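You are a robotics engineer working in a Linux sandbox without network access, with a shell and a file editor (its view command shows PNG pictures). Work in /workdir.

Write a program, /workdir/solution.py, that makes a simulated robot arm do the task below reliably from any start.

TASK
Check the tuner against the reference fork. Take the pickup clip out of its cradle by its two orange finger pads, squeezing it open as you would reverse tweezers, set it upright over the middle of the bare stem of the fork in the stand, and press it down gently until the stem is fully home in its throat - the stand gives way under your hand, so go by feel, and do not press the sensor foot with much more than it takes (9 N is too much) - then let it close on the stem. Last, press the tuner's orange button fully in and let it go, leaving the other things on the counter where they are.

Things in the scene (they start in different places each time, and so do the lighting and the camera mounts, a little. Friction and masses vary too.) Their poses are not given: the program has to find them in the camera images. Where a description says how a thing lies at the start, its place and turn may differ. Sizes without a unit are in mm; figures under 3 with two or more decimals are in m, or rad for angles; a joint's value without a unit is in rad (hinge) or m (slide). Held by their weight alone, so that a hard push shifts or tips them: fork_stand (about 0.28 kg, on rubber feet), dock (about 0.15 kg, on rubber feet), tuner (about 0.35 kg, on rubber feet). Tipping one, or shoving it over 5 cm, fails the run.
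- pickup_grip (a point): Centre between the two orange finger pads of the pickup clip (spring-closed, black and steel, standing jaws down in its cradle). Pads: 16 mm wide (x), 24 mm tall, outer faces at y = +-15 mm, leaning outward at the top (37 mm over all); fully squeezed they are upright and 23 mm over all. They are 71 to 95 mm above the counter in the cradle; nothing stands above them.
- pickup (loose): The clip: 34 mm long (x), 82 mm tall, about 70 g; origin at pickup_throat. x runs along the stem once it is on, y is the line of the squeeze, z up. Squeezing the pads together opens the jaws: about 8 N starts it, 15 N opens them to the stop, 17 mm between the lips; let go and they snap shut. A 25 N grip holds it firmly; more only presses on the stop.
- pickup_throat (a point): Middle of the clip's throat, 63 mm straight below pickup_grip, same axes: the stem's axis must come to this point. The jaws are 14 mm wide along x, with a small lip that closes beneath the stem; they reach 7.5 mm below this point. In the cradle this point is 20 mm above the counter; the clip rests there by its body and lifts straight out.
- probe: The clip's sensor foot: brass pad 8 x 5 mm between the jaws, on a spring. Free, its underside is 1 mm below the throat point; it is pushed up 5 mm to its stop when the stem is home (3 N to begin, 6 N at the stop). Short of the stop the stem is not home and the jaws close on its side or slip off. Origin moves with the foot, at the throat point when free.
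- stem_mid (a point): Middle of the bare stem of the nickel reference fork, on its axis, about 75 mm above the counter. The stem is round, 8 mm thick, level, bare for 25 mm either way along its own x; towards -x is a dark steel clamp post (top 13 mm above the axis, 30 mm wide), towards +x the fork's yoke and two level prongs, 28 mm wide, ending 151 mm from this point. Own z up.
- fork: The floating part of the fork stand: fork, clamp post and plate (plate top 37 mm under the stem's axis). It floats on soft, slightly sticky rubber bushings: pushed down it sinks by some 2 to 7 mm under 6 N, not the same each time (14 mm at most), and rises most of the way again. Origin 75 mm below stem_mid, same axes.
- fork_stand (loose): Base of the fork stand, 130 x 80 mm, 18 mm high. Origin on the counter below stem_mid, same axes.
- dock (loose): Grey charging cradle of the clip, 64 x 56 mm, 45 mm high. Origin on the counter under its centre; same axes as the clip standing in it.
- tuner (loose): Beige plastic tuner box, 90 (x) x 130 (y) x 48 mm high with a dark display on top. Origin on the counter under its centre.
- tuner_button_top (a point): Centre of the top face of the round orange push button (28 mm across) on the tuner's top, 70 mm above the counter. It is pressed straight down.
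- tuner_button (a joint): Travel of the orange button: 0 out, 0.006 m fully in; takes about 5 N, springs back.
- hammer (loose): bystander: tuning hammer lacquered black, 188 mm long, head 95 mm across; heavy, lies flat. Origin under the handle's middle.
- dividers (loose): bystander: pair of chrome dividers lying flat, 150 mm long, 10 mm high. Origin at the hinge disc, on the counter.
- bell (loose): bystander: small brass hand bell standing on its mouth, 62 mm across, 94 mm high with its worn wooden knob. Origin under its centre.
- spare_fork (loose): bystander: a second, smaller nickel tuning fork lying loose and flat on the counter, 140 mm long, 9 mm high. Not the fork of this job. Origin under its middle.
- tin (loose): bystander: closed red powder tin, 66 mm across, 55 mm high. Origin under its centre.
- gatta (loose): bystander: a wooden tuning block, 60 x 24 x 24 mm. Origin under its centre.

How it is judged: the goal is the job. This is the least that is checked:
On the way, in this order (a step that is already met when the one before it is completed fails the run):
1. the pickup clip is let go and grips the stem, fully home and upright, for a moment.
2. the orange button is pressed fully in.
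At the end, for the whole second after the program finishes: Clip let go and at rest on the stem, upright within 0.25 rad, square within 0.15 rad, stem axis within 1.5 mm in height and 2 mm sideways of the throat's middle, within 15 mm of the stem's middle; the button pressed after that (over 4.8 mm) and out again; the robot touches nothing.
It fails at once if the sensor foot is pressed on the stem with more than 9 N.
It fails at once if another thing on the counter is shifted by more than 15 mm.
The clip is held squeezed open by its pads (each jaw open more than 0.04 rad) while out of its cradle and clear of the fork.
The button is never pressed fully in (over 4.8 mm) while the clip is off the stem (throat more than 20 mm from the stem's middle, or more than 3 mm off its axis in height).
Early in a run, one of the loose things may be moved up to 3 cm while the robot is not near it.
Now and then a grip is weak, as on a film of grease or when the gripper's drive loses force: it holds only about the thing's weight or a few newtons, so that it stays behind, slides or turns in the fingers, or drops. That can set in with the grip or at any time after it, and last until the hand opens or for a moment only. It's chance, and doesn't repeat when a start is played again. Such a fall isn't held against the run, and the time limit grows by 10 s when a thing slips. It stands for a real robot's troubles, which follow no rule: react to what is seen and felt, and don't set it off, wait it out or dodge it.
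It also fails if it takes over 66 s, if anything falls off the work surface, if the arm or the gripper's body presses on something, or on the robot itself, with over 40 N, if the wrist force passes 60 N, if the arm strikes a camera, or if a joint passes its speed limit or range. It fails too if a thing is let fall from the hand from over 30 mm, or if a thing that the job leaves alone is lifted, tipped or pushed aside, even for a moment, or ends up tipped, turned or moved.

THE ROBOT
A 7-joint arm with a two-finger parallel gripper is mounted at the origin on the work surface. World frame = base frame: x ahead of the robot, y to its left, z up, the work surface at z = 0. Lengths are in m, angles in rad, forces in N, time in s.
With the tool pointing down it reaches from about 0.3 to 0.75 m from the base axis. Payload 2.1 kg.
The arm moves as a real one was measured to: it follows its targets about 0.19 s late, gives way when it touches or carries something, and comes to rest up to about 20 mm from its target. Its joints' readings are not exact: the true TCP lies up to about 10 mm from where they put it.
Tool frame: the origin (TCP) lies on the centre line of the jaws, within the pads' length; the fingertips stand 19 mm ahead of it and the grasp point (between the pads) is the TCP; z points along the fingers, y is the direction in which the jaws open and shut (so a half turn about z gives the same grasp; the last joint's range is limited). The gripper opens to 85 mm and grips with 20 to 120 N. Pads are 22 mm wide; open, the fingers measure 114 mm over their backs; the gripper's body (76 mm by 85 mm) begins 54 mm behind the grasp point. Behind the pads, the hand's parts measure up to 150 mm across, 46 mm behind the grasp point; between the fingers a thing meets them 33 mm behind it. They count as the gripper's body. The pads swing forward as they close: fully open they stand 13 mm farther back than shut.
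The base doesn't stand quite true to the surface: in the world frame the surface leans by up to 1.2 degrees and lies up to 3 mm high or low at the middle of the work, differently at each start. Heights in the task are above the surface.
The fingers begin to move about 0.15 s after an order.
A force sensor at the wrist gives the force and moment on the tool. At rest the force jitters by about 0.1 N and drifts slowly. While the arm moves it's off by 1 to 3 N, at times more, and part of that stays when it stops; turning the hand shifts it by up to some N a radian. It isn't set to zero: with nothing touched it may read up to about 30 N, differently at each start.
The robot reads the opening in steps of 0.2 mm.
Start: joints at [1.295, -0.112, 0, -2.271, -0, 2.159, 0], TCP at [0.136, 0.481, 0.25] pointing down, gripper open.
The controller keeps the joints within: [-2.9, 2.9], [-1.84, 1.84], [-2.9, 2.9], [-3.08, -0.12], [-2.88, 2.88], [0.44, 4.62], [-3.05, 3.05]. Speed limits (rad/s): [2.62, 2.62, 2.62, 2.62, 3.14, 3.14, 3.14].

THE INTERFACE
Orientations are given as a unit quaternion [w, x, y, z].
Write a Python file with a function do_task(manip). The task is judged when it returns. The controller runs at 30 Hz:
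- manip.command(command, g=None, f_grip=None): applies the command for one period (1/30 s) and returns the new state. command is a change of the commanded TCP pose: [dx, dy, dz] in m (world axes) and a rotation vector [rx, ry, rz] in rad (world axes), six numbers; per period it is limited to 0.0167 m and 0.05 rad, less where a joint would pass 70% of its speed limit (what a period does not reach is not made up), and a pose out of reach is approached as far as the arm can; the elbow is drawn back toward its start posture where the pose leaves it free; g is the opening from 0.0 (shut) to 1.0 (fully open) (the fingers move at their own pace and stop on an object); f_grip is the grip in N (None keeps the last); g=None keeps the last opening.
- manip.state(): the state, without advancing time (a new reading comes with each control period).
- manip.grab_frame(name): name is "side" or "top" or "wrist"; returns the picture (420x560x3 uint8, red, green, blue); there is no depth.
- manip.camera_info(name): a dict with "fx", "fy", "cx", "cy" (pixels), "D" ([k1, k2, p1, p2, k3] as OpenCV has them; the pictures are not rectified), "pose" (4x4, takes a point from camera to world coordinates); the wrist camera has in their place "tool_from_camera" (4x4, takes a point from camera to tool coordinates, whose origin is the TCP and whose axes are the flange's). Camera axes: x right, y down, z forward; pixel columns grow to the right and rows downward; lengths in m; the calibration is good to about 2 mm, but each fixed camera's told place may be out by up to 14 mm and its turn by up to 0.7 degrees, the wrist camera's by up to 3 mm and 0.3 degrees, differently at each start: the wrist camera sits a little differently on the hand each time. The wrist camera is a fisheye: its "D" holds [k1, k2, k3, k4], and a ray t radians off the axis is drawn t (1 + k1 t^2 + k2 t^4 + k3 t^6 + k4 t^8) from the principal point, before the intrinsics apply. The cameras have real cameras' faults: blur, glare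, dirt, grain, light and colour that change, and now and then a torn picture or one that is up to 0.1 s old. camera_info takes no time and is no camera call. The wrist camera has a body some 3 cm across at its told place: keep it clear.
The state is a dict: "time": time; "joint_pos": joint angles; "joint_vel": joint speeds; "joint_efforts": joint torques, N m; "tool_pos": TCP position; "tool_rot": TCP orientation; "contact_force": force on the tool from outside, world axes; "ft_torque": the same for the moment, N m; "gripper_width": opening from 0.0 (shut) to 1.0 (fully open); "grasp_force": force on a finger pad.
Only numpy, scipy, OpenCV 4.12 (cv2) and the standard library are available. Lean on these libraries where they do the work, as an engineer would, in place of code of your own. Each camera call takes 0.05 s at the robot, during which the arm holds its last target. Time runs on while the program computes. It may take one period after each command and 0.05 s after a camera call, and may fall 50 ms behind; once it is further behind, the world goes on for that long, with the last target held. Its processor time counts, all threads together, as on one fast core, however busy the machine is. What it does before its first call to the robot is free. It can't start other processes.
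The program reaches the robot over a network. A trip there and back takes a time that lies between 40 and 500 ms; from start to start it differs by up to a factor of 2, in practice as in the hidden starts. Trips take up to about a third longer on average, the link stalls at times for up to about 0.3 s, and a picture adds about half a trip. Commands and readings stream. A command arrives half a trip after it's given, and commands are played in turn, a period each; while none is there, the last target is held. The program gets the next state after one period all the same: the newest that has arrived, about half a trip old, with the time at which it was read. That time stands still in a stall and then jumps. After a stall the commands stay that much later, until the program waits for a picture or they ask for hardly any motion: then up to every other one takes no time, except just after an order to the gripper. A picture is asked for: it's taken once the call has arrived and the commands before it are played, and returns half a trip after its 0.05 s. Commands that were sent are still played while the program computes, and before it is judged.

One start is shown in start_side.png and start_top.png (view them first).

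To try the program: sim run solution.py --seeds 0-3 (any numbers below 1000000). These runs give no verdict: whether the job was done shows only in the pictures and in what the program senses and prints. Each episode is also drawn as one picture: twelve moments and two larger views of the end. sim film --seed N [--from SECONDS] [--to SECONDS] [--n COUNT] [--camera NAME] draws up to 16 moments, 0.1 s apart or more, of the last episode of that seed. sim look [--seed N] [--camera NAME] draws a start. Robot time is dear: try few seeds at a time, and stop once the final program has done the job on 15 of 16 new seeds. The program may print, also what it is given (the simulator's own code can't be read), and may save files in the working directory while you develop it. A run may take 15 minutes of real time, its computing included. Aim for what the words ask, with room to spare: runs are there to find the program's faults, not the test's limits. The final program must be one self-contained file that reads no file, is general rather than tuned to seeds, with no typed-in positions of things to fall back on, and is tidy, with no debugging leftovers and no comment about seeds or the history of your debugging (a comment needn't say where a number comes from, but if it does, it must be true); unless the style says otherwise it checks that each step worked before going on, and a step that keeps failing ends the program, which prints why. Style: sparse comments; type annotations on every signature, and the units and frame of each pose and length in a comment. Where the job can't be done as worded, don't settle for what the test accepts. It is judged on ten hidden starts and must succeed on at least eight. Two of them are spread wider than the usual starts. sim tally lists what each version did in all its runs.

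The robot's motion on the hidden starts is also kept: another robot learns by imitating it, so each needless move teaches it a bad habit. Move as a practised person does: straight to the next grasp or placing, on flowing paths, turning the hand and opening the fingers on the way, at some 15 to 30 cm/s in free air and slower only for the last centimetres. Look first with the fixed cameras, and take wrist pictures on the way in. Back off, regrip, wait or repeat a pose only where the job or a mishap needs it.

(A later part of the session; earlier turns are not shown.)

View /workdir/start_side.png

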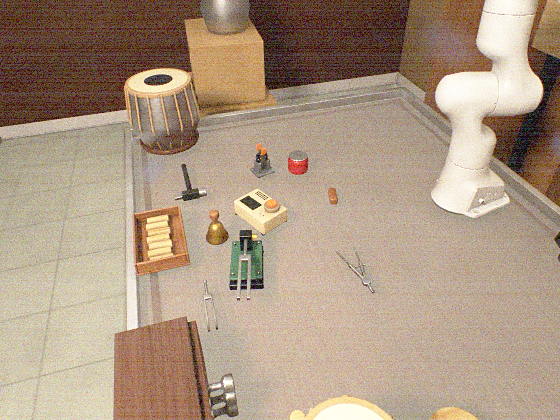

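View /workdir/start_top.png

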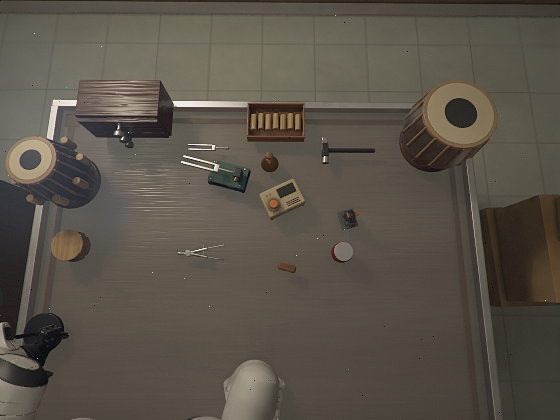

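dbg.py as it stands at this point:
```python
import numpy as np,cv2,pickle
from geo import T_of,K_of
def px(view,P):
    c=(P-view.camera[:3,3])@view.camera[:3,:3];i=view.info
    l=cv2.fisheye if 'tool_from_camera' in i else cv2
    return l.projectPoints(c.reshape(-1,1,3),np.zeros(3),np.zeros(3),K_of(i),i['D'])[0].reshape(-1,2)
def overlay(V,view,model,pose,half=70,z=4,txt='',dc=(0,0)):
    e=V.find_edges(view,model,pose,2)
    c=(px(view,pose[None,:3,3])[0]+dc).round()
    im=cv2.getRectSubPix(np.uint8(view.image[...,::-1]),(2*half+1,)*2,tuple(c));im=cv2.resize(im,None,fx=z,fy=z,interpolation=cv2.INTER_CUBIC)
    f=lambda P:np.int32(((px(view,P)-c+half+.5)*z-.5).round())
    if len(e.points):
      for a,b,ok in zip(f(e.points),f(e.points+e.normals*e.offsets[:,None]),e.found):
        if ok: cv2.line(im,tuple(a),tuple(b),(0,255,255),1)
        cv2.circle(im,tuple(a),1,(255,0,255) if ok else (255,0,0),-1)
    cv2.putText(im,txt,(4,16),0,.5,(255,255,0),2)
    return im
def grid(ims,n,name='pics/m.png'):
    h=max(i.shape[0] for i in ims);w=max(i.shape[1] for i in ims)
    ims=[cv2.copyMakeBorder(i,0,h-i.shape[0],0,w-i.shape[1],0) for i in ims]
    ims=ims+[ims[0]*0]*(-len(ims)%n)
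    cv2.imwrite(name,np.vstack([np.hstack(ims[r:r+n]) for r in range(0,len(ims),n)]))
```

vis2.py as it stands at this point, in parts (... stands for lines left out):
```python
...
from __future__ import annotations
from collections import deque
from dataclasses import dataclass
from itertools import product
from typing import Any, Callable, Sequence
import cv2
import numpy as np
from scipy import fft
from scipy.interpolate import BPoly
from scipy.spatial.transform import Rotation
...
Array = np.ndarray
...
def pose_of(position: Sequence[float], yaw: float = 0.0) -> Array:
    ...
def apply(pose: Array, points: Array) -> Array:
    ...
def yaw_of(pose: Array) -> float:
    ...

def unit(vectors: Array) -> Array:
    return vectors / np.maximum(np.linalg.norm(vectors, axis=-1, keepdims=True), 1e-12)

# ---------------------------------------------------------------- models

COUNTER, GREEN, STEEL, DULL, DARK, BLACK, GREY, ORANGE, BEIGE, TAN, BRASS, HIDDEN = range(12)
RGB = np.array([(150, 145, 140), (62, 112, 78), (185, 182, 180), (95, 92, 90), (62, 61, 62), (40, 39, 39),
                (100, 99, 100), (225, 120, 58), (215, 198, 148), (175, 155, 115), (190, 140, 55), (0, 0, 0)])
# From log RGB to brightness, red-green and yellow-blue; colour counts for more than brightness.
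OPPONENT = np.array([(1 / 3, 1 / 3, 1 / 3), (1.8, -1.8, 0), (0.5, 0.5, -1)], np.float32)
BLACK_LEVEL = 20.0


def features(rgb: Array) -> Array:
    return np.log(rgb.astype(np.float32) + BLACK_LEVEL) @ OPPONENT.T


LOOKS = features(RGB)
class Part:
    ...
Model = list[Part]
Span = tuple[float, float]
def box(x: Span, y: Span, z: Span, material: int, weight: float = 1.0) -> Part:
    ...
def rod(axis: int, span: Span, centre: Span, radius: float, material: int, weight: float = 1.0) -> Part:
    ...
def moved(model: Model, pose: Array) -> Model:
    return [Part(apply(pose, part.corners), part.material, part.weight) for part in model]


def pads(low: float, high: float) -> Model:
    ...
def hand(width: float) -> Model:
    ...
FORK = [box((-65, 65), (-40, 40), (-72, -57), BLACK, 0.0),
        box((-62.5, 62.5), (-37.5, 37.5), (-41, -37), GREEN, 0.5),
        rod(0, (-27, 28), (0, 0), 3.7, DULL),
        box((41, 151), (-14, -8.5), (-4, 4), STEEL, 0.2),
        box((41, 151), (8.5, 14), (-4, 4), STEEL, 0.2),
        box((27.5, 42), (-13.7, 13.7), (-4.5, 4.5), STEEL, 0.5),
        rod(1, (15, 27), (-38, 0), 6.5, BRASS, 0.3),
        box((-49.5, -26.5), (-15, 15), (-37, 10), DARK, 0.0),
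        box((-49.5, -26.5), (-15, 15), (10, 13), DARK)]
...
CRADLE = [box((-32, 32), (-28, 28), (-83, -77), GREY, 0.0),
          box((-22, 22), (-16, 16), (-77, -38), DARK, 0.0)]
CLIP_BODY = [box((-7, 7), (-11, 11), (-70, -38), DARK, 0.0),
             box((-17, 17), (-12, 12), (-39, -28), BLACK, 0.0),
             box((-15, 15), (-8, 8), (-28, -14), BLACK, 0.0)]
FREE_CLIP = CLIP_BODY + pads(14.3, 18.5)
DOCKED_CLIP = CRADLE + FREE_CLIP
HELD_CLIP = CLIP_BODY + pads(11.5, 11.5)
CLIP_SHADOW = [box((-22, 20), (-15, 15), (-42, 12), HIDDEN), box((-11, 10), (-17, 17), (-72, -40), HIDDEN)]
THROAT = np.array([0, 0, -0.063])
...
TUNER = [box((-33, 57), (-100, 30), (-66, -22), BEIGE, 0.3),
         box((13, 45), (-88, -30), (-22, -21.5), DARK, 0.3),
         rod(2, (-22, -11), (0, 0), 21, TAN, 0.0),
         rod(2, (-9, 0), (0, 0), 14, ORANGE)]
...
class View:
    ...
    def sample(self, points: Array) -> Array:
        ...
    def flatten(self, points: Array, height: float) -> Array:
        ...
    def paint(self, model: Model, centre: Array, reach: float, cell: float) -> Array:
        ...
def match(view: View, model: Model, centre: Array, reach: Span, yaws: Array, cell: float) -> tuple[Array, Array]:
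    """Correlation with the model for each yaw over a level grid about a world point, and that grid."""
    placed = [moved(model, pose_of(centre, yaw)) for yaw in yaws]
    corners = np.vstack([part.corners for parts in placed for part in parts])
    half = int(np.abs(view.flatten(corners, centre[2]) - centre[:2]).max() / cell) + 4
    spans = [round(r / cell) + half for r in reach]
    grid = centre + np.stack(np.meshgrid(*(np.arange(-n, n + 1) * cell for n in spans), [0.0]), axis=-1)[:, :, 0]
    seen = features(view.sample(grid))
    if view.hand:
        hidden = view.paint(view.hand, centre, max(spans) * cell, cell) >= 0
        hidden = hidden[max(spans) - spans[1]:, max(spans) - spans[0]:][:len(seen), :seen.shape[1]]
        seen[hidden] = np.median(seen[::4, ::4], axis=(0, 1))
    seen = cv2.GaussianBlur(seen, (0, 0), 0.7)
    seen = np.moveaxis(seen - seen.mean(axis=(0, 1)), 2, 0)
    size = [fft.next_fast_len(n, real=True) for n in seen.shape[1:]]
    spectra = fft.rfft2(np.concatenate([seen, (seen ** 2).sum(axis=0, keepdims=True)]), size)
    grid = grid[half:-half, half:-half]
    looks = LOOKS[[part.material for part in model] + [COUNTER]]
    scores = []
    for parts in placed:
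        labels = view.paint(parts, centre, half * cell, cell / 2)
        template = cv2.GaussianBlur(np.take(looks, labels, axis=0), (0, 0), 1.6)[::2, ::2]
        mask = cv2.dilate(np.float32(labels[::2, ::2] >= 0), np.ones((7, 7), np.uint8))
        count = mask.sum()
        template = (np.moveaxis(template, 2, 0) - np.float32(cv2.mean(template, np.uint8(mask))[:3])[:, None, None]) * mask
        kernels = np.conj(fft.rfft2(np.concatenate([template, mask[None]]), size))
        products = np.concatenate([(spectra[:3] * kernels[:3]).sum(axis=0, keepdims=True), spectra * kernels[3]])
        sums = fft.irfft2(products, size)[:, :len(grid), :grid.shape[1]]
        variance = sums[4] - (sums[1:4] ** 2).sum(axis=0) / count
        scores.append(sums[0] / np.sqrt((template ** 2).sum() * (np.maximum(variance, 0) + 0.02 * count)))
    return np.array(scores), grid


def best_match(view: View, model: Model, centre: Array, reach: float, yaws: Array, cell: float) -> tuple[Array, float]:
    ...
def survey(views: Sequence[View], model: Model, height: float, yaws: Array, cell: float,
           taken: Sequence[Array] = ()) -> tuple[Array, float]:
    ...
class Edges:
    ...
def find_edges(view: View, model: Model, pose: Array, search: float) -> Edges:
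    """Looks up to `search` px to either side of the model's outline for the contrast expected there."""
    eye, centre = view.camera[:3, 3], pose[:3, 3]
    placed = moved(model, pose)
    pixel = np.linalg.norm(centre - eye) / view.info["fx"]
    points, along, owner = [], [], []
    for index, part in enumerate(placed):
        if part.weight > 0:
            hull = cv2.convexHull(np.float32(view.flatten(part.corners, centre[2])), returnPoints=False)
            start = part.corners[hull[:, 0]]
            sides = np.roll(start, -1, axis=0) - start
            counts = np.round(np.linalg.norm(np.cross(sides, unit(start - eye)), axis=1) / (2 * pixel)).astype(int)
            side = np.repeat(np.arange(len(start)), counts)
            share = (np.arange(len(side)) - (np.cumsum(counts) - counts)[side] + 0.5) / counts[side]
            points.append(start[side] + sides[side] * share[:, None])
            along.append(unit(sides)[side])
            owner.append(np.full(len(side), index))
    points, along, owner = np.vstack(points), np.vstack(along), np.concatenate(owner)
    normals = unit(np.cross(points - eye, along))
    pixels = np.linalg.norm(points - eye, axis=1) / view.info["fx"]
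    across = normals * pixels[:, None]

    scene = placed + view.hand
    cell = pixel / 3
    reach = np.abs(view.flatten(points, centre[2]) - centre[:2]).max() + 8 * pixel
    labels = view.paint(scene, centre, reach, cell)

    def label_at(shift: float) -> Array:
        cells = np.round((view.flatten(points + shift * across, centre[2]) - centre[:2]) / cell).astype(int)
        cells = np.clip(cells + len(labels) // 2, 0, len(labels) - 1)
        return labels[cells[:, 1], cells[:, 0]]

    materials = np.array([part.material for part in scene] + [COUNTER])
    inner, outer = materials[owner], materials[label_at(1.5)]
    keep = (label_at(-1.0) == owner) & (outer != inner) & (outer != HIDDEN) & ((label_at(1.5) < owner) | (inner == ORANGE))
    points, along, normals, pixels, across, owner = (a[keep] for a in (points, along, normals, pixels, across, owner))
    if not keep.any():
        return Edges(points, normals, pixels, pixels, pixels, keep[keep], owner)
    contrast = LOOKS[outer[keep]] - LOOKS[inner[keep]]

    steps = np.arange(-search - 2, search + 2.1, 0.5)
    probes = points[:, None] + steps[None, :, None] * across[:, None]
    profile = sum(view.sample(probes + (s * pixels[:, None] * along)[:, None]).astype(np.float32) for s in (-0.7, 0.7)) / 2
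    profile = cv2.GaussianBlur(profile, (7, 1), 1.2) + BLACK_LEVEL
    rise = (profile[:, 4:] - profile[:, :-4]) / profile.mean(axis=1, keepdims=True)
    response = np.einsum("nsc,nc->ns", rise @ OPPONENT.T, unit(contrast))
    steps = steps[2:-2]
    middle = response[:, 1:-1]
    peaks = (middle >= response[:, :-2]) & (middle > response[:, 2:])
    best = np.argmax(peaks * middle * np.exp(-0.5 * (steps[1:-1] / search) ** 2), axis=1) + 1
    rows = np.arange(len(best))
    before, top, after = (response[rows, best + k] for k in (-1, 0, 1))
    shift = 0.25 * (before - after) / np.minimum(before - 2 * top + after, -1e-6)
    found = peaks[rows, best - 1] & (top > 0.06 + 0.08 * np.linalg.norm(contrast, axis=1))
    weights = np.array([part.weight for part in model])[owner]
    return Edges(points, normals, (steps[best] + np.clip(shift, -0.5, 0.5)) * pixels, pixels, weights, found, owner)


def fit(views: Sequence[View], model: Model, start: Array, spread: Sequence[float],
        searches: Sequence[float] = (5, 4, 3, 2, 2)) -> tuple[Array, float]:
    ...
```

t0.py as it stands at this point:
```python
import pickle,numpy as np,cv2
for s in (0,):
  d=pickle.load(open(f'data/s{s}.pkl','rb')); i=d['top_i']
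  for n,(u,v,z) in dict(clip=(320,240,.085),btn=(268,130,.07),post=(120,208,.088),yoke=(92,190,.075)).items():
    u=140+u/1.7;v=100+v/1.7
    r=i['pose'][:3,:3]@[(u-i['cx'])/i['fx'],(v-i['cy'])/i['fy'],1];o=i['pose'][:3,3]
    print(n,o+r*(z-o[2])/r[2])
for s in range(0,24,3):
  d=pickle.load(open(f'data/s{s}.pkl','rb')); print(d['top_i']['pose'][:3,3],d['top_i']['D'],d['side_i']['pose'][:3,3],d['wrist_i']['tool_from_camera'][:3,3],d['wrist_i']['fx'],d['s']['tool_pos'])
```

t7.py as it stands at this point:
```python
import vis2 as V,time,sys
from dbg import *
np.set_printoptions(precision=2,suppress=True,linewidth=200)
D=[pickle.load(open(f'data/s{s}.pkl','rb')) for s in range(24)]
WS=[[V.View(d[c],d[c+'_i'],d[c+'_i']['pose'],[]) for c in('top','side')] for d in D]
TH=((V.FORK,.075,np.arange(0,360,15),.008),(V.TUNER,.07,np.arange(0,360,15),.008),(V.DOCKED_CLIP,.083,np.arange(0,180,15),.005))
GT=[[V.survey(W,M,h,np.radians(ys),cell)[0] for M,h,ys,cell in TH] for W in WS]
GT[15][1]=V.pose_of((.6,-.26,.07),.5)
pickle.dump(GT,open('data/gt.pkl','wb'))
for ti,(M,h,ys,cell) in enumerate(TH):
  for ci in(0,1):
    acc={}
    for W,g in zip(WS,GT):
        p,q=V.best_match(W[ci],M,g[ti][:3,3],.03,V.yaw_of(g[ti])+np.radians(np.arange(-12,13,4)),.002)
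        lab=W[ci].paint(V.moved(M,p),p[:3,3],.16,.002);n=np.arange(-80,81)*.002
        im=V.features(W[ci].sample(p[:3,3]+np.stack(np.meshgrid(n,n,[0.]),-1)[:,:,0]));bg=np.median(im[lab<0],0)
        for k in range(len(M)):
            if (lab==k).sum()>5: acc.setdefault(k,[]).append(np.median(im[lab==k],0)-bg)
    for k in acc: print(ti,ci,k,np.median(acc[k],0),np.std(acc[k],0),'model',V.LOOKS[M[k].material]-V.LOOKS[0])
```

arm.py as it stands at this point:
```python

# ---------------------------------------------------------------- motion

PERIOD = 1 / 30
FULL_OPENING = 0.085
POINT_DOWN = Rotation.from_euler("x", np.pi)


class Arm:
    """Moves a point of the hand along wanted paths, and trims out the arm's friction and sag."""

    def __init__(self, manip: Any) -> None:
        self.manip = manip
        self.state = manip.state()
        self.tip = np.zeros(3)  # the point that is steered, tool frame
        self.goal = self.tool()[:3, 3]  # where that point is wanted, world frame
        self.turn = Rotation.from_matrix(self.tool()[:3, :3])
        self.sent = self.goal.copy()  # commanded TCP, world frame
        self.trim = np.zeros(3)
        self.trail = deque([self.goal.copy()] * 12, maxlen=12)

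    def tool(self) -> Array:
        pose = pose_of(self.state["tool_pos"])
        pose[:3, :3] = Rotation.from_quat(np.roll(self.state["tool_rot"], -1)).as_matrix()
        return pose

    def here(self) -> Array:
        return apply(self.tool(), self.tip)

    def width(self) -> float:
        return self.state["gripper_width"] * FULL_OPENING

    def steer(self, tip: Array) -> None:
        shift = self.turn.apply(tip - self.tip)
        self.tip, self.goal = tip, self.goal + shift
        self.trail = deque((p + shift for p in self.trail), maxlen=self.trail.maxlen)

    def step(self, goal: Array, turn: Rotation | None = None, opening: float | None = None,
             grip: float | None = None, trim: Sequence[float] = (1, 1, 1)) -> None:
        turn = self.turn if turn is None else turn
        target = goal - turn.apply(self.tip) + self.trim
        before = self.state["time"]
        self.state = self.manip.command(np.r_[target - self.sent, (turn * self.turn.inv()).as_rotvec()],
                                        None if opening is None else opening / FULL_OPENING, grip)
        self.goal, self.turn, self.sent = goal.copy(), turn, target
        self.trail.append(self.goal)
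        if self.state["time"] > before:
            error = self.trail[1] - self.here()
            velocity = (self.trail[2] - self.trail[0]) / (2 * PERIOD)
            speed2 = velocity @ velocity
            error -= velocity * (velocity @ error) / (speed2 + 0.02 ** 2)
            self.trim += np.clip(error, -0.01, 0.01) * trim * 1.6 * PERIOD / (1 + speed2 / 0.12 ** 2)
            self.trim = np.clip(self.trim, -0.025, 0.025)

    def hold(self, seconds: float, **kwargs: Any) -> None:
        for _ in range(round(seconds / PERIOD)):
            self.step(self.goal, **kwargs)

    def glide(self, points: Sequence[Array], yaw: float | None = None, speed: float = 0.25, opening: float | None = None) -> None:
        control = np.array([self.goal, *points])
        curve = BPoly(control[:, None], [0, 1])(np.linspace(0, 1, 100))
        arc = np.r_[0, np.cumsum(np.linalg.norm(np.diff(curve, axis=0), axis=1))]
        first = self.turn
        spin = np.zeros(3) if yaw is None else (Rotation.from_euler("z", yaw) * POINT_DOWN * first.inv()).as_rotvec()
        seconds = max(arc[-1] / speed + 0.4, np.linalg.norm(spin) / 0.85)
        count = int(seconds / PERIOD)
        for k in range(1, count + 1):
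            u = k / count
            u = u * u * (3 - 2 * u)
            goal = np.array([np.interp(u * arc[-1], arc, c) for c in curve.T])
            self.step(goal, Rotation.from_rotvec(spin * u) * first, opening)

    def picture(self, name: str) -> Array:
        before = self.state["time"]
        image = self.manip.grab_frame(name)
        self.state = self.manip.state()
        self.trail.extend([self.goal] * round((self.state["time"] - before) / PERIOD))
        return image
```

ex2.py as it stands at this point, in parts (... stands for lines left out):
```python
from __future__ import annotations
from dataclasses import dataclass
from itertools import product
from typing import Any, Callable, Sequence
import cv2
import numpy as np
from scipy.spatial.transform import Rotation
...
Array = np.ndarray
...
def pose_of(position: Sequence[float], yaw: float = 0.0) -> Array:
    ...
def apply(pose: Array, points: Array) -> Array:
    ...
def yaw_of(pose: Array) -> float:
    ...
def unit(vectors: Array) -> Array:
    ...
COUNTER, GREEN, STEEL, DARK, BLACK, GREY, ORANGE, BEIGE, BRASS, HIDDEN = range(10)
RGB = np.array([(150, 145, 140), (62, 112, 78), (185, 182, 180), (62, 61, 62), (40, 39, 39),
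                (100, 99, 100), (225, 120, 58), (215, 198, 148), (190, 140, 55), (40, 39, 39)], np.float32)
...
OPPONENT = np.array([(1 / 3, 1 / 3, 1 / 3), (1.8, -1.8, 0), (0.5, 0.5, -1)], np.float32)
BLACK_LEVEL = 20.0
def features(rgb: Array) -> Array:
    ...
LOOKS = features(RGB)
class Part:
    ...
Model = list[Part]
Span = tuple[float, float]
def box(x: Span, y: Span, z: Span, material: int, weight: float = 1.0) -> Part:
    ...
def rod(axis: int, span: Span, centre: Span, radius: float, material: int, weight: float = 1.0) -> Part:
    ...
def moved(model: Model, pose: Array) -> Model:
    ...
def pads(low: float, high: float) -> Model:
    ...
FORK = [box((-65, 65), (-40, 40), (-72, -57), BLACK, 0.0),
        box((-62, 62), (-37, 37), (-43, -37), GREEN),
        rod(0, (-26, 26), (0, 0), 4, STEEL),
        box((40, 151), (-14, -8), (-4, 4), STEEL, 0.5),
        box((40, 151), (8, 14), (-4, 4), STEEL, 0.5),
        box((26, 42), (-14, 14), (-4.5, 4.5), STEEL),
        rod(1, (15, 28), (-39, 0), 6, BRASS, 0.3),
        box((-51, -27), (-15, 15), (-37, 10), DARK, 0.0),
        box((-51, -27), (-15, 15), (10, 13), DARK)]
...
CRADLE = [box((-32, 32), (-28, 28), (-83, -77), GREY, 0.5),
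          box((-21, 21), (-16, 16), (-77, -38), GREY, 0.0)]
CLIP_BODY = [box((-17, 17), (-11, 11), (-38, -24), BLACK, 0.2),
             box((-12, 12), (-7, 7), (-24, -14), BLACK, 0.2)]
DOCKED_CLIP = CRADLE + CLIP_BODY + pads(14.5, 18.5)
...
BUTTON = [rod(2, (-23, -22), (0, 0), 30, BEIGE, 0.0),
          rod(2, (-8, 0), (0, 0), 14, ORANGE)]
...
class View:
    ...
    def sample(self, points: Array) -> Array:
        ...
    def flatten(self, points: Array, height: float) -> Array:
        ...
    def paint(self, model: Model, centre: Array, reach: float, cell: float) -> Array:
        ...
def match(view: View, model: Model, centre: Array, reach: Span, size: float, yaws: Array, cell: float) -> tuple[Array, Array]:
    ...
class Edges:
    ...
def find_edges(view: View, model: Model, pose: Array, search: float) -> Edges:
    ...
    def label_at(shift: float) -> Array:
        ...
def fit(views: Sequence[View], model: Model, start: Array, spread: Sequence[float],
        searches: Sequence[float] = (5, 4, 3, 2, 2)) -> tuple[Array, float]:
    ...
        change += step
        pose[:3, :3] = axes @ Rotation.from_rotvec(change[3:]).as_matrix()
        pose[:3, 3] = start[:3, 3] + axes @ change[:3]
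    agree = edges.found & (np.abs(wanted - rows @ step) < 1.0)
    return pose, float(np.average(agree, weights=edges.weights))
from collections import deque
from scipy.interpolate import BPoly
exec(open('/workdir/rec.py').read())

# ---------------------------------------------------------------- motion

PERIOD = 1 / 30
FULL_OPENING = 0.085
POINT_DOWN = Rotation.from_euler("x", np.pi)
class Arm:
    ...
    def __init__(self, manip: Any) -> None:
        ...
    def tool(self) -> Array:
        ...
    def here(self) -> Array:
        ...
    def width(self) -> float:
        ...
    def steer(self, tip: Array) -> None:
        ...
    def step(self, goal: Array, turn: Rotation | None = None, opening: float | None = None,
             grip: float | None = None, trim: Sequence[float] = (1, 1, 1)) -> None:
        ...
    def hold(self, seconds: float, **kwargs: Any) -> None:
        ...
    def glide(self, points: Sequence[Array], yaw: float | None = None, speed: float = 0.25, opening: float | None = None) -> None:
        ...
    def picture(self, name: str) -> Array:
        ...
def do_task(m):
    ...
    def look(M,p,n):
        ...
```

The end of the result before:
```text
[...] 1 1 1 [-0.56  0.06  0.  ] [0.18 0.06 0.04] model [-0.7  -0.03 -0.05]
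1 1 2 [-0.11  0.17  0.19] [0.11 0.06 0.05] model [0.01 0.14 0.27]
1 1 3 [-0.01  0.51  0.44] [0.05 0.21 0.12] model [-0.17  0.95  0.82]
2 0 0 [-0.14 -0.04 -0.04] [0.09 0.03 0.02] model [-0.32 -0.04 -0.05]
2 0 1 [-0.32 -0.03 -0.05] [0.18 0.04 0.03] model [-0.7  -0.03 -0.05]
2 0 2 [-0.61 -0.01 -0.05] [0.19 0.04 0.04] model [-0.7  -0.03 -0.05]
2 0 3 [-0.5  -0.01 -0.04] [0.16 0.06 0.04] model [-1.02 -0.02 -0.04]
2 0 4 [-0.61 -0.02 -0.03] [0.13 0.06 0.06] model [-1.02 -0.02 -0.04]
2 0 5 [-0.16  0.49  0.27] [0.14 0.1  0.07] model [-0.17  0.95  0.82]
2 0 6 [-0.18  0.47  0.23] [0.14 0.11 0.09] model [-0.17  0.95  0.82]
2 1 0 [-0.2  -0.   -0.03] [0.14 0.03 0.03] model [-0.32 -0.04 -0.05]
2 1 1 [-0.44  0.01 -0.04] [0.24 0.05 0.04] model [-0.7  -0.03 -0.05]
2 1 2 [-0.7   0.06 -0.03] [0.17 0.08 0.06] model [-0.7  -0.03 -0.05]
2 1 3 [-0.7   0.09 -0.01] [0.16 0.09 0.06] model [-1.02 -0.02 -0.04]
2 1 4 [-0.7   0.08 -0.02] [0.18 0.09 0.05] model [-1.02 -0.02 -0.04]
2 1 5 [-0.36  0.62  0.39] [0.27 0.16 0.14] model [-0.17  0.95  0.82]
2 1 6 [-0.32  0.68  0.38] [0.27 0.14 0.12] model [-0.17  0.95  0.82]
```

```bash
cd /workdir; python3 - <<'E'
s=open('vis2.py').read()
a=s.index('RGB = np.array');b=s.index('# From log RGB')
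s=s[:a]+'''RGB = np.array([(150, 145, 140), (84, 114, 97), (175, 172, 170), (115, 112, 110), (78, 76, 76), (55, 53, 53),
                (118, 115, 113), (198, 122, 90), (196, 179, 151), (165, 143, 118), (165, 135, 85), (0, 0, 0)])
'''+s[b:]
s=s.replace("np.ones((7, 7), np.uint8)","np.ones((MG, MG), np.uint8)").replace("0.02 * count","EPS * count").replace("BLACK_LEVEL = 20.0","BLACK_LEVEL = 20.0\nMG=7;EPS=.02")
open('vis2.py','w').write(s)
E
cat > t8.py <<'E'
import vis2 as V,time,sys,itertools
from dbg import *
from multiprocessing import Pool
np.set_printoptions(precision=2,suppress=True,linewidth=200)
D=[pickle.load(open(f'data/s{s}.pkl','rb')) for s in range(24)]
WS=[[V.View(d[c],d[c+'_i'],d[c+'_i']['pose'],[]) for c in('top','side')] for d in D]
TH=((V.FORK,.075,np.arange(0,360,15),.008),(V.TUNER,.07,np.arange(0,360,15),.007),(V.DOCKED_CLIP,.083,np.arange(0,180,15),.005))
GT=pickle.load(open('data/gt.pkl','rb'))
def run(a):
  rg,yb,V.MG,V.EPS=a
  V.OPPONENT=np.float32([(1/3,)*3,(rg,-rg,0),(yb/2,yb/2,-yb)]);V.LOOKS=V.features(V.RGB);o=[]
  for ti,(M,h,ys,cell) in enumerate(TH):
    m=[]
    for W,g in zip(WS,GT):
        sl=np.ones((2*round(.02/cell)+1,)*2,np.uint8);tot=0
        for w in W:
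            s,gr=V.match(w,M,np.array([.52,0,h]),(.29,.5),np.radians(ys[::2]),cell);tot=tot+cv2.blur(cv2.dilate(s.max(0),sl),sl.shape)/2
        dd=np.linalg.norm(gr-g[ti][:3,3],axis=-1);m.append((tot[dd<.04].max(),tot[dd>.08].max()))
    m=np.array(m);o.append('%s true %.2f'%(np.sort(m[:,0]-m[:,1])[[0,1,12]],m[:,0].min()))
  return a,o
for r in Pool(4).map(run,[(1.8,1,7,.02),(1.8,2,5,.02),(3,2,5,.02),(3,3,5,.02),(3,3,7,.02),(3,4,5,.05),(4,4,5,.05),(2,3,5,.05)]): print(r)
E
python3 t8.py
```

```text
((1.8, 1, 7, 0.02), ['[0.03 0.17 0.26] true 0.44', '[-0.02  0.03  0.2 ] true 0.32', '[0.02 0.04 0.13] true 0.53'])
((1.8, 2, 5, 0.02), ['[0.06 0.17 0.26] true 0.45', '[-0.01  0.07  0.23] true 0.41', '[0.1  0.12 0.19] true 0.53'])
((3, 2, 5, 0.02), ['[0.15 0.23 0.32] true 0.48', '[0.01 0.06 0.22] true 0.48', '[0.12 0.13 0.23] true 0.54'])
((3, 3, 5, 0.02), ['[0.16 0.22 0.32] true 0.48', '[0.01 0.07 0.21] true 0.54', '[0.1  0.12 0.24] true 0.54'])
((3, 3, 7, 0.02), ['[0.17 0.23 0.34] true 0.48', '[0.04 0.09 0.21] true 0.56', '[0.1  0.12 0.24] true 0.51'])
((3, 4, 5, 0.05), ['[0.16 0.21 0.3 ] true 0.43', '[-0.01  0.06  0.17] true 0.54', '[0.08 0.1  0.21] true 0.51'])
((4, 4, 5, 0.05), ['[0.2  0.22 0.31] true 0.46', '[0.   0.06 0.17] true 0.55', '[0.08 0.09 0.23] true 0.52'])
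((2, 3, 5, 0.05), ['[0.07 0.16 0.25] true 0.39', '[-0.04  0.05  0.19] true 0.44', '[0.1  0.12 0.19] true 0.49'])
```

```bash
cd /workdir; python3 - <<'E'
s=open('vis2.py').read()
s=s.replace("np.ones((MG, MG), np.uint8)","np.ones((7, 7), np.uint8)").replace("EPS * count","0.02 * count").replace("\nMG=7;EPS=.02","")
s=s.replace("(1.8, -1.8, 0), (0.5, 0.5, -1)","(3, -3, 0), (1.25, 1.25, -2.5)").replace("top > 0.06 + 0.08 *","top > 0.08 + 0.1 *")
s=s.replace("""    return [Part(apply(pose, part.corners), part.material, part.weight) for part in model]""","""    return [Part(apply(pose, part.corners), part.material, part.weight) for part in model]""")
s+='''

# ---------------------------------------------------------------- motion

PERIOD = 1 / 30
FULL_OPENING = 0.085
UP = np.array([0.0, 0.0, 1.0])
FLIP = np.diag([1.0, -1.0, -1.0, 1.0])  # an upright thing's frame in the frame of a tool pointing down


class Mishap(Exception):
    """A step did not work."""


class Slip(Mishap):
    """The clip is no longer firmly in the fingers."""


class Arm:
    """Steers one point of the hand along paths, trimming out the arm's friction and sag."""

    def __init__(self, manip: Any) -> None:
        self.manip = manip
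        self.state = manip.state()
        self.tip = np.zeros(3)  # the steered point, tool frame
        self.goal = self.here()  # where it is wanted, world frame
        self.turn = Rotation.from_matrix(self.tool()[:3, :3])  # commanded orientation
        self.sent = self.goal.copy()  # commanded TCP, world frame
        self.trim = np.zeros(3)  # added to the goal, world axes
        self.trail = deque([self.goal] * 11, maxlen=11)  # goals as far back as the arm and the link lag
        self.forces = deque([self.state["contact_force"]], maxlen=15)
        self.fresh = True  # whether the last period brought a new reading
        self.watch: Callable[[], None] | None = None  # called after each period

    def tool(self) -> Array:
        pose = pose_of(self.state["tool_pos"])
        pose[:3, :3] = Rotation.from_quat(np.roll(self.state["tool_rot"], -1)).as_matrix()
        return pose

    def here(self) -> Array:
        return apply(self.tool(), self.tip)

    def width(self) -> float:
        return self.state["gripper_width"] * FULL_OPENING

    def force(self, readings: int) -> Array:
        """Mean of the latest wrist forces, world axes, not zeroed."""
        return np.mean(list(self.forces)[-readings:], axis=0)

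    def steer(self, tip: Array) -> None:
        """Makes another point of the hand (tool frame) the steered one, without moving."""
        shift = self.turn.apply(tip - self.tip)
        self.tip, self.goal = tip, self.goal + shift
        self.trail = deque((goal + shift for goal in self.trail), maxlen=self.trail.maxlen)

    def step(self, goal: Array, turn: Rotation | None = None, opening: float | None = None,
             grip: float | None = None, servo: float | Array = 0.0) -> None:
        """One period towards a world point; `servo` is how much (0 to 1, per axis) the trim may learn."""
        turn = self.turn if turn is None else turn
        target = goal - turn.apply(self.tip) + self.trim
        before = self.state["time"]
        self.state = self.manip.command(np.r_[target - self.sent, (turn * self.turn.inv()).as_rotvec()],
                                        None if opening is None else opening / FULL_OPENING, grip)
        self.goal, self.turn, self.sent = goal, turn, target
        self.trail.append(goal)
        self.fresh = self.state["time"] > before
        if self.fresh:
            self.forces.append(self.state["contact_force"])
            error = self.trail[1] - self.here()
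            velocity = (self.trail[2] - self.trail[0]) / (2 * PERIOD)
            error -= velocity * (velocity @ error) / (velocity @ velocity + 0.015 ** 2)
            self.trim = np.clip(self.trim + 2.0 * PERIOD * servo * np.clip(error, -0.006, 0.006), -0.025, 0.025)
        if self.watch:
            self.watch()

    def hold(self, seconds: float, **orders: Any) -> None:
        for _ in range(round(seconds / PERIOD)):
            self.step(self.goal, **orders)

    def settle(self, tolerance: float, seconds: float) -> None:
        """Waits at most so long for the steered point to come level-wise within tolerance of its goal."""
        for _ in range(round(seconds / PERIOD)):
            error = self.goal - self.here()
            if np.linalg.norm(error[:2]) < tolerance and abs(error[2]) < 0.003:
                return
            self.step(self.goal, servo=1.0)

    def glide(self, points: Sequence[Array], speed: float, turn: Rotation | None = None,
              opening: float | None = None, clear: float = 0.0, servo_from: float | None = None) -> None:
        """Follows the Bezier curve through world control points at a mean speed in m/s.

        The hand turns and the fingers move once it is `clear` m along. The trim learns from the
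        share `servo_from` of the time on; without that it is let fade.
        """
        curve = BPoly(np.array([self.goal, *points])[:, None], [0, 1])(np.linspace(0, 1, 100))
        arc = np.r_[0, np.cumsum(np.linalg.norm(np.diff(curve, axis=0), axis=1))]
        first = self.turn
        spin = np.zeros(3) if turn is None else (turn * first.inv()).as_rotvec()
        count = round(max(arc[-1] / speed + 0.3, np.linalg.norm(spin) / 0.8) / PERIOD)
        share = np.arange(1, count + 1) / count
        lengths = arc[-1] * smooth(share)
        wait = np.mean(lengths < clear)
        turned = smooth(np.clip((share - wait) / (1 - wait), 0, 1))
        for now, length, part in zip(share, lengths, turned):
            if servo_from is None:
                self.trim = self.trim * 0.95
            self.step(np.array([np.interp(length, arc, axis) for axis in curve.T]),
                      Rotation.from_rotvec(spin * part) * first, opening if length >= clear else None,
                      servo=float(servo_from is not None and now >= servo_from))

    def look(self, name: str = "wrist", carried: Model = ()) -> View:
        """A picture; `carried` is what else the hand hides from the wrist camera, tool frame."""
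        before = self.state["time"]
        image = self.manip.grab_frame(name)
        self.state = self.manip.state()
        self.trail.extend([self.goal] * round((self.state["time"] - before) / PERIOD))
        info = self.manip.camera_info(name)
        if name != "wrist":
            return View(image, info, np.asarray(info["pose"]), [])
        tool = self.tool()
        return View(image, info, tool @ info["tool_from_camera"], moved(hand(self.width()) + list(carried), tool))


def smooth(share: Array) -> Array:
    return share * share * (3 - 2 * share)


def pointing_down(yaw: float) -> Rotation:
    return Rotation.from_euler("ZX", [yaw, np.pi])


def wrapped(angle: float) -> float:
    return (angle + np.pi) % (2 * np.pi) - np.pi


def wrist_yaw(yaw: float, point: Array) -> float:
    """The same yaw, counted from the arm's bearing to a world point; the last joint limits it to +-3."""
    return wrapped(yaw - np.arctan2(point[1], point[0]))

# ---------------------------------------------------------------- the job

STEM_HEIGHT, GRIP_HEIGHT, BUTTON_HEIGHT = 0.075, 0.083, 0.070  # above the counter
FINGERTIPS = np.array([0, 0, 0.019])  # tool frame, fingers shut
OPEN_WIDTH = 0.060
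GRIP_FORCE = 30.0
TRAVEL_SPEED = 0.25
FULL_CIRCLE = np.radians(np.arange(0, 360, 15))
STANDING = (0.02, 0.02, 0.008, 0.015, 0.015, 0.15)  # how far a matched pose may be out, m and rad
TRIES = 3


class Job:
    def __init__(self, manip: Any) -> None:
        self.arm = Arm(manip)
        self.fork = self.tuner = self.clip = np.eye(4)  # poses of stem_mid, tuner_button_top, pickup_grip
        self.held = FLIP  # pose of pickup_grip in the tool frame

    def look_around(self) -> None:
        for _ in range(TRIES):
            views = [self.arm.look("top"), self.arm.look("side")]
            self.fork, fork_score = survey(views, FORK, STEM_HEIGHT, FULL_CIRCLE, 0.008)
            self.tuner, tuner_score = survey(views, TUNER, BUTTON_HEIGHT, FULL_CIRCLE, 0.007, [self.fork[:3, 3]])
            self.clip, clip_score = survey(views, DOCKED_CLIP, GRIP_HEIGHT, FULL_CIRCLE[:12], 0.005,
                                           [self.fork[:3, 3], self.tuner[:3, 3]])
            if min(fork_score, tuner_score, clip_score) > 0.4:
                return
        raise Mishap("the fixed cameras do not show the fork, the tuner and the clip")

    def locate(self, what: str, model: Model, guess: Array, reach: float, turn: float, cell: float,
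               carried: Model = ()) -> tuple[Array, View]:
        """Pose of a thing within `reach` and `turn` of a guess, from a wrist picture."""
        for _ in range(TRIES):
            view = self.arm.look(carried=carried)
            start, score = guess, 1.0
            if reach:
                yaws = yaw_of(guess) + np.linspace(-turn, turn, 2 * round(turn / 0.13) + 1)
                start, score = best_match(view, model, guess[:3, 3], reach, yaws, cell)
            pose, confirmed = fit([view], model, start, STANDING)
            if score > 0.3 and confirmed > 0.4:
                return pose, view
        raise Mishap(f"the wrist camera does not show the {what} where it should be")

    def grasp_yaw(self) -> float:
        """Of the two yaws that grasp the clip, the one that turns the hand least on the way to the fork."""
        now = yaw_of(pose_of((0, 0, 0)) @ self.arm.tool())
        def turning(yaw: float) -> float:
            return (abs(wrapped(yaw - now)) + abs(wrapped(yaw_of(self.fork) - yaw))
                    + 10 * (abs(wrist_yaw(yaw, self.clip[:3, 3])) > 2.4))
        return min(yaw_of(self.clip), yaw_of(self.clip) + np.pi, key=turning)

    def take_clip(self) -> None:
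        arm = self.arm
        arm.steer(np.zeros(3))
        self.clip = pose_of(self.clip[:3, 3], self.grasp_yaw())
        above = self.clip[:3, 3] + 0.07 * UP
        arm.glide([above + 0.06 * UP, above], TRAVEL_SPEED, pointing_down(yaw_of(self.clip)), OPEN_WIDTH)
        self.clip, _ = self.locate("clip", DOCKED_CLIP, self.clip, 0.055, 0.5, 0.002)
        grip = self.clip[:3, 3]
        arm.glide([grip + 0.06 * UP, grip + 0.04 * UP, grip + 0.014 * UP], 0.09, pointing_down(yaw_of(self.clip)), servo_from=0.6)
        arm.hold(0.2, servo=1.0)
        self.clip, _ = self.locate("clip", DOCKED_CLIP, self.clip, 0.012, 0.0, 0.001)
        grip = self.clip[:3, 3]
        arm.glide([grip + 0.008 * UP, grip], 0.06, pointing_down(yaw_of(self.clip)), servo_from=0.0)
        arm.settle(0.0015, 1.0)
        arm.hold(0.6, opening=0.0, grip=GRIP_FORCE)
        for _ in range(20):
            if arm.width() < 0.025:
                break
            arm.step(arm.goal)
        self.check_grip()

    def check_grip(self) -> None:
        if not 0.020 < self.arm.width() < 0.025:
            raise Slip(f"the fingers stand {1000 * self.arm.width():.0f} mm apart, not on the squeezed pads")

    def see_held_clip(self, view: View) -> None:
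        """Finds how the clip sits in the fingers; this also takes out the error of the camera's mount."""
        tool = view.camera @ np.linalg.inv(view.info["tool_from_camera"])
        bare = View(view.image, view.info, view.camera, [])
        pose, confirmed = fit([bare], HELD_CLIP, tool @ self.held, (0.005, 0.003, 0.004, 0.004, 0.03, 0.004))
        self.held = np.linalg.inv(tool) @ pose
        self.arm.steer(apply(self.held, THROAT))

    def over_stem(self) -> Rotation:
        return pointing_down(yaw_of(self.fork))

    def carry_clip(self) -> None:
        arm = self.arm
        self.held = FLIP
        arm.steer(apply(self.held, THROAT))
        arm.watch = self.check_grip
        above = self.fork[:3, 3] + 0.07 * UP
        arm.glide([arm.goal + 0.10 * UP, arm.goal + 0.15 * UP, arm.goal + 0.18 * UP, above + 0.02 * UP, above],
                  0.22, self.over_stem(), clear=0.045)
        self.fork, view = self.locate("fork", FORK, self.fork, 0.055, 0.26, 0.003, moved(CLIP_SHADOW, self.held))
        self.see_held_clip(view)
        stem = self.fork[:3, 3]
        arm.glide([stem + 0.06 * UP, stem + 0.045 * UP, stem + 0.018 * UP], 0.07, self.over_stem(), servo_from=0.6)
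        arm.hold(0.3, servo=1.0)
        self.fork, view = self.locate("fork", FORK, self.fork, 0.012, 0.0, 0.002, moved(CLIP_SHADOW, self.held))
        self.see_held_clip(view)

    def press_home(self) -> None:
        arm = self.arm
        stem = self.fork[:3, 3]
        level = np.array([1.0, 1.0, 0.0])
        zero = arm.force(6)
        push = 0.0
        for _ in range(round(10 / PERIOD)):
            force = arm.force(3) - zero
            push = force[2]
            if push > 7.0:
                break
            here = arm.here()
            if here[2] > stem[2] + 0.009 and push < 0.6:
                zero = arm.force(12)
            goal = arm.goal + 0.3 * level * (stem - arm.goal)
            speed = np.clip(0.002 * (8.0 - push), 0, 0.012) * arm.fresh
            if push < 1.0:
                speed *= np.interp(np.linalg.norm((stem - here)[:2]), (0.001, 0.0025), (1, 0.25))
            else:
                arm.trim = arm.trim + 0.001 * PERIOD * level * force
            arm.step(goal - speed * PERIOD * UP, servo=level * (push < 1.0))
        else:
            raise Mishap("the stem did not come home")
        arm.hold(0.2)
        view = arm.look(carried=moved(CLIP_SHADOW, self.held))
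        self.see_held_clip(view)
        self.fork, _ = fit([view], FORK, pose_of(stem - 0.004 * UP, yaw_of(self.fork)), STANDING)

    def let_go(self) -> None:
        arm = self.arm
        arm.watch = None
        arm.steer(np.zeros(3))
        arm.hold(0.15, opening=OPEN_WIDTH)
        arm.glide([arm.here() + 0.055 * UP], 0.12)
        arm.hold(0.1)
        view = arm.look()
        self.fork, _ = fit([view], FORK, self.fork, STANDING)
        start, score = best_match(view, FREE_CLIP, apply(self.fork, -THROAT), 0.015, [yaw_of(self.fork)], 0.001)
        self.clip, confirmed = fit([view], FREE_CLIP, start, STANDING)

    def press_button(self) -> None:
        arm = self.arm
        arm.steer(FINGERTIPS)
        above = self.tuner[:3, 3] + 0.075 * UP
        bearing = np.arctan2(above[1], above[0]) - np.arctan2(arm.goal[1], arm.goal[0])
        arm.glide([arm.goal + 0.02 * UP, above + 0.05 * UP, above], TRAVEL_SPEED,
                  Rotation.from_euler("z", bearing) * arm.turn, 0.0, clear=0.06)
        arm.hold(0.15)
        self.tuner, _ = self.locate("tuner", TUNER, self.tuner, 0.055, 0.26, 0.003)
        top = self.tuner[:3, 3]
        arm.glide([top + 0.06 * UP, top + 0.04 * UP, top + 0.012 * UP], 0.09, servo_from=0.5)
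        zero = arm.force(10)
        level = np.array([1.0, 1.0, 0.0])
        for _ in range(round(4 / PERIOD)):
            push = (arm.force(3) - zero)[2]
            if push > 8.0:
                break
            arm.step(arm.goal - 0.025 * PERIOD * arm.fresh * UP, servo=level * (push < 1.5))
        arm.hold(0.3)
        arm.glide([top + 0.05 * UP], 0.12)


def do_task(manip: Any) -> None:
    job = Job(manip)
    try:
        job.look_around()
        job.take_clip()
        job.carry_clip()
        job.press_home()
        job.let_go()
        job.press_button()
    except Mishap as mishap:
        print(f"Stopped: {mishap}.")
'''
open('solution.py','w').write(s)
E
cat > dev.py <<'E'
import sys,types,time,glob,pickle,numpy as np
sys.path.insert(0,'/workdir')
S=types.ModuleType('S');sys.modules['S']=S
exec(compile(open('/workdir/solution.py').read(),'solution.py','exec'),S.__dict__)
exec(open('/workdir/rec.py').read())
np.set_printoptions(precision=1,suppress=True,linewidth=200)
def name(M): return next((k for k,v in S.__dict__.items() if v is M and k.isupper()),'?')
def do_task(m):
    R=Rec(m);J=[]
    i0=S.Job.__init__
    def init(s,man): i0(s,man);R.arm=s.arm;J.append(s)
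    S.Job.__init__=init
    def T(): return '%5.1f'%R.arm.state['time']
    f0=S.fit
    def fit(v,M,st,*a,**k):
        p,q=f0(v,M,st,*a,**k);R.notes.append(('fit',name(M),len(R.fr)-1,p.copy(),q,v[0].hand,v[0].camera,st.copy()))
        if name(M)=='HELD_CLIP':
            h=np.linalg.inv(R.arm.tool())@p;print(T(),'  held',h[:3,3]*1e3,'pitch %.1f'%np.degrees(h[0,2]),'throat',S.apply(h,S.THROAT)*1e3,'q%.2f'%q)
        else: print(T(),'  fit',name(M),p[:3,3]*1e3,'%.1f'%np.degrees(S.yaw_of(p)),'q%.2f'%q,'tip in it',S.apply(np.linalg.inv(p),R.arm.here())*1e3)
        return p,q
    S.fit=fit
    b0=S.best_match
    def bm(v,M,c,*a):
        p,q=b0(v,M,c,*a);R.notes.append(('match',name(M),len(R.fr)-1,p.copy(),q,v.hand,v.camera,c.copy()));print(T(),'  match',name(M),(p[:3,3]-c)*1e3,'%.2f'%q);return p,q
    S.best_match=bm
    def wrap(n):
        f=getattr(S.Job,n)
        def g(s,*a,**k):
            R.notes.append(('phase',n,len(R.log),s.arm.state['time']))
            try: r=f(s,*a,**k)
            except S.Mishap as e: print(T(),n,'RAISED',repr(e));raise
            print(T(),n,'done; err',(s.arm.here()-s.arm.goal)*1e3,'w %.1f'%(s.arm.width()*1e3));return r
        setattr(S.Job,n,g)
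    for n in list(vars(S.Job)):
        if n.split('_')[0] in('look','take','carry','press','let','put','recover','find','stand','pick'): wrap(n)
    try: S.do_task(R)
    finally:
        if J: R.notes.append(('end',J[0].fork,J[0].tuner,J[0].clip))
        for c in('wrist','side','top'): R.grab_frame(c)
        n='/workdir/data/r%d.pkl'%int(time.time()*10%1e7);R.save(n);print(n)
E
sim run dev.py --seeds 1-3
```

```text
seed 1: ran (26.42 s, 0.17 s of it while the program computed)
  peaks (forces smoothed over 0.04 s; joint_speed as a share of its limit): {'wrist_N': 12.58, 'joint_speed': 0.28}
  printed:
      0.3 look_around done; err [0. 0. 0.] w 85.1
      4.4   match DOCKED_CLIP [ 10. -22.   0.] 0.91
      4.4   fit DOCKED_CLIP [ 460.9 -294.6   83.4] 8.2 q0.94 tip in it [-14.3  29.2  71.9]
      5.8   match DOCKED_CLIP [3. 3. 0.] 0.90
      5.8   fit DOCKED_CLIP [ 464.2 -291.1   84. ] 7.0 q0.88 tip in it [-4.1 -2.  14.1]
      7.2 take_clip done; err [ 3.4 -1.6  1.3] w 22.4
      9.9   match FORK [ 39. -12.   0.] 0.82
      9.9   fit FORK [536.7  58.3  78.9] 120.0 q0.82 tip in it [35.8 35.2 66.6]
      9.9   held [-0.2  4.3  2.2] pitch 0.1 throat [-0.3  4.1 65.2] q0.69
     11.7   match FORK [ 0. -8.  0.] 0.56
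     11.7   fit FORK [536.2  50.2  80.3] 118.2 q0.85 tip in it [ 8.2 -3.  18.2]
     11.7   held [-0.1  4.3  2.1] pitch 0.4 throat [-0.6  4.1 65. ] q0.59
     11.7 carry_clip done; err [-1.9  0.9  1.4] w 22.4
     18.2   held [0.1 4.4 2.3] pitch 0.6 throat [-0.6  4.1 65.3] q0.57
     18.2   fit FORK [533.2  51.3  74.4] 118.4 q0.85 tip in it [-2.8 -0.3 -8.2]
     18.2 press_home done; err [-1.3 -1.4 15.6] w 22.4
     19.5   fit FORK [533.8  50.7  81.3] 118.2 q0.61 tip in it [-5.4  1.6 99.6]
     19.5   match FREE_CLIP [ 3. -6.  0.] 0.63
     19.5   fit FREE_CLIP [533.8  57.  117.2] 116.9 q0.74 tip in it [-8.3  3.7 63.8]
     19.5 let_go done; err [ 2.4  1.2 -5.6] w 59.9
     21.1   match TUNER [ 18. -15.   0.] 0.88
     21.1   fit TUNER [ 584.5 -180.1   64.1] 10.6 q0.80 tip in it [-27.4  17.8  77.1]
     24.4 press_button done; err [  6.6   0.2 -29.2] w 0.0
    /workdir/data/r2173767.pkl
seed 2: ran (28.61 s, 0.2 s of it while the program computed)
  peaks (forces smoothed over 0.04 s; joint_speed as a share of its limit): {'wrist_N': 13.98, 'joint_speed': 0.34}
  printed:
      0.4 look_around done; err [ 0. -0. -0.] w 85.1
      4.9   match DOCKED_CLIP [-18. -34.   0.] 0.81
      4.9   fit DOCKED_CLIP [ 426.6 -445.9   74.6] -28.5 q0.98 tip in it [-9.7 41.7 78.1]
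      6.5   match DOCKED_CLIP [2. 1. 0.] 0.88
      6.5   fit DOCKED_CLIP [ 428.  -443.7   77. ] -29.0 q0.83 tip in it [ 1.3  0.1 11.1]
      8.6 take_clip done; err [ 2.8 -3.1 -0.3] w 22.0
     12.6   match FORK [6. 3. 0.] 0.49
     12.6   fit FORK [552.4 211.5  78.7] 64.3 q0.92 tip in it [-8.9 15.3 64.2]
     12.6   held [-2.   1.4  0.8] pitch 0.2 throat [-2.3  1.3 63.8] q0.72
     14.2   match FORK [ 0. -4.  0.] 0.47
     14.2   fit FORK [551.7 207.7  82.9] 64.2 q0.85 tip in it [ 1.9  2.3 12. ]
     14.2   held [-2.2  1.3  0.5] pitch 0.4 throat [-2.7  1.1 63.5] q0.80
     14.2 carry_clip done; err [-2.1 -1.  -1.8] w 22.0
     20.7   held [-2.5  1.2 -0.2] pitch 0.6 throat [-3.2  0.9 62.8] q0.79
     20.7   fit FORK [549.2 208.5  75.9] 64.4 q0.85 tip in it [ 2.7 -4.4 -5.6]
     20.7 press_home done; err [ 3.1  1.7 14. ] w 22.0
     22.0   fit FORK [550.3 207.5  83. ] 64.2 q0.45 tip in it [ 9.6 -6.9 99.3]
     22.0   match FREE_CLIP [ 4. -2.  0.] 0.75
     22.0   fit FREE_CLIP [554.9 207.6 140.7] 64.1 q0.81 tip in it [ 7.9 -1.1 41.7]
     22.0 let_go done; err [ 4.5  1.3 -5.7] w 59.9
     23.5   match TUNER [ -6. -12.   0.] 0.82
     23.5   fit TUNER [528.6   9.4  63.1] 8.8 q0.87 tip in it [ 6.7  6.7 81.1]
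     26.6 press_button done; err [  3.7   1.3 -31.4] w 0.0
    /workdir/data/r2173798.pkl
seed 3: ran (25.72 s, 0.24 s of it while the program computed)
  peaks (forces smoothed over 0.04 s; joint_speed as a share of its limit): {'wrist_N': 12.53, 'joint_speed': 0.31}
  printed:
      0.3 look_around done; err [ 0. -0.  0.] w 85.1
      4.8   match DOCKED_CLIP [ 2. -2.  0.] 0.90
      4.8   fit DOCKED_CLIP [ 527.6 -370.6   75.8] -36.2 q0.91 tip in it [-11.7  -2.7  76.7]
      6.1   match DOCKED_CLIP [2. 0. 0.] 0.87
      6.1   fit DOCKED_CLIP [ 528.6 -369.    79.2] -36.3 q0.80 tip in it [-0.6 -1.2  9. ]
      7.3 take_clip done; err [ 2.8 -2.8  1.6] w 22.0
     10.5   match FORK [24. -3.  0.] 0.59
     10.5   fit FORK [511.7  85.4  75.2] 96.3 q0.90 tip in it [ 3.2 28.5 70.5]
     10.5   held [-1.7  1.8  1.4] pitch 0.2 throat [-2.   1.8 64.4] q0.76
     12.2   match FORK [ 2. -4.  0.] 0.54
     12.2   fit FORK [512.9  80.9  77.2] 95.0 q0.89 tip in it [ 5.2  2.6 16.7]
     12.2   held [-2.7  1.4  0. ] pitch 0.1 throat [-2.8  1.3 63. ] q0.67
     12.2 carry_clip done; err [-2.5  0.7  0.5] w 22.0
     17.7   held [-3.4  1.1 -1.1] pitch -0.2 throat [-3.2  1.  61.9] q0.67
     17.7   fit FORK [510.9  81.3  69.7] 95.0 q0.95 tip in it [-1.2 -8.3 -1.5]
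     17.7 press_home done; err [ 6.6  0.4 14.9] w 22.0
     19.0   fit FORK [511.5  80.3  76.5] 94.7 q0.81 tip in it [  1.3 -16.2 102.5]
     19.0   match FREE_CLIP [11. -1.  0.] 0.62
     19.0   fit FREE_CLIP [522.4  88.9 115.2] 97.0 q0.74 tip in it [-4.   0.8 64.4]
     19.0 let_go done; err [ 4.4  1.6 -5.8] w 59.9
     20.7   match TUNER [ 3. -3.  0.] 0.80
     20.7   fit TUNER [ 539.5 -159.4   63.5] 14.7 q0.88 tip in it [-13.4   3.3  78.6]
     23.9 press_button done; err [  6.7   0.3 -27.2] w 0.0
    /workdir/data/r2173730.pkl
seed 1 drawn, picture: /workdir/pics/film_29_1.png
seed 2 drawn, picture: /workdir/pics/film_29_2.png
seed 3 drawn, picture: /workdir/pics/film_29_3.png
3 run
```

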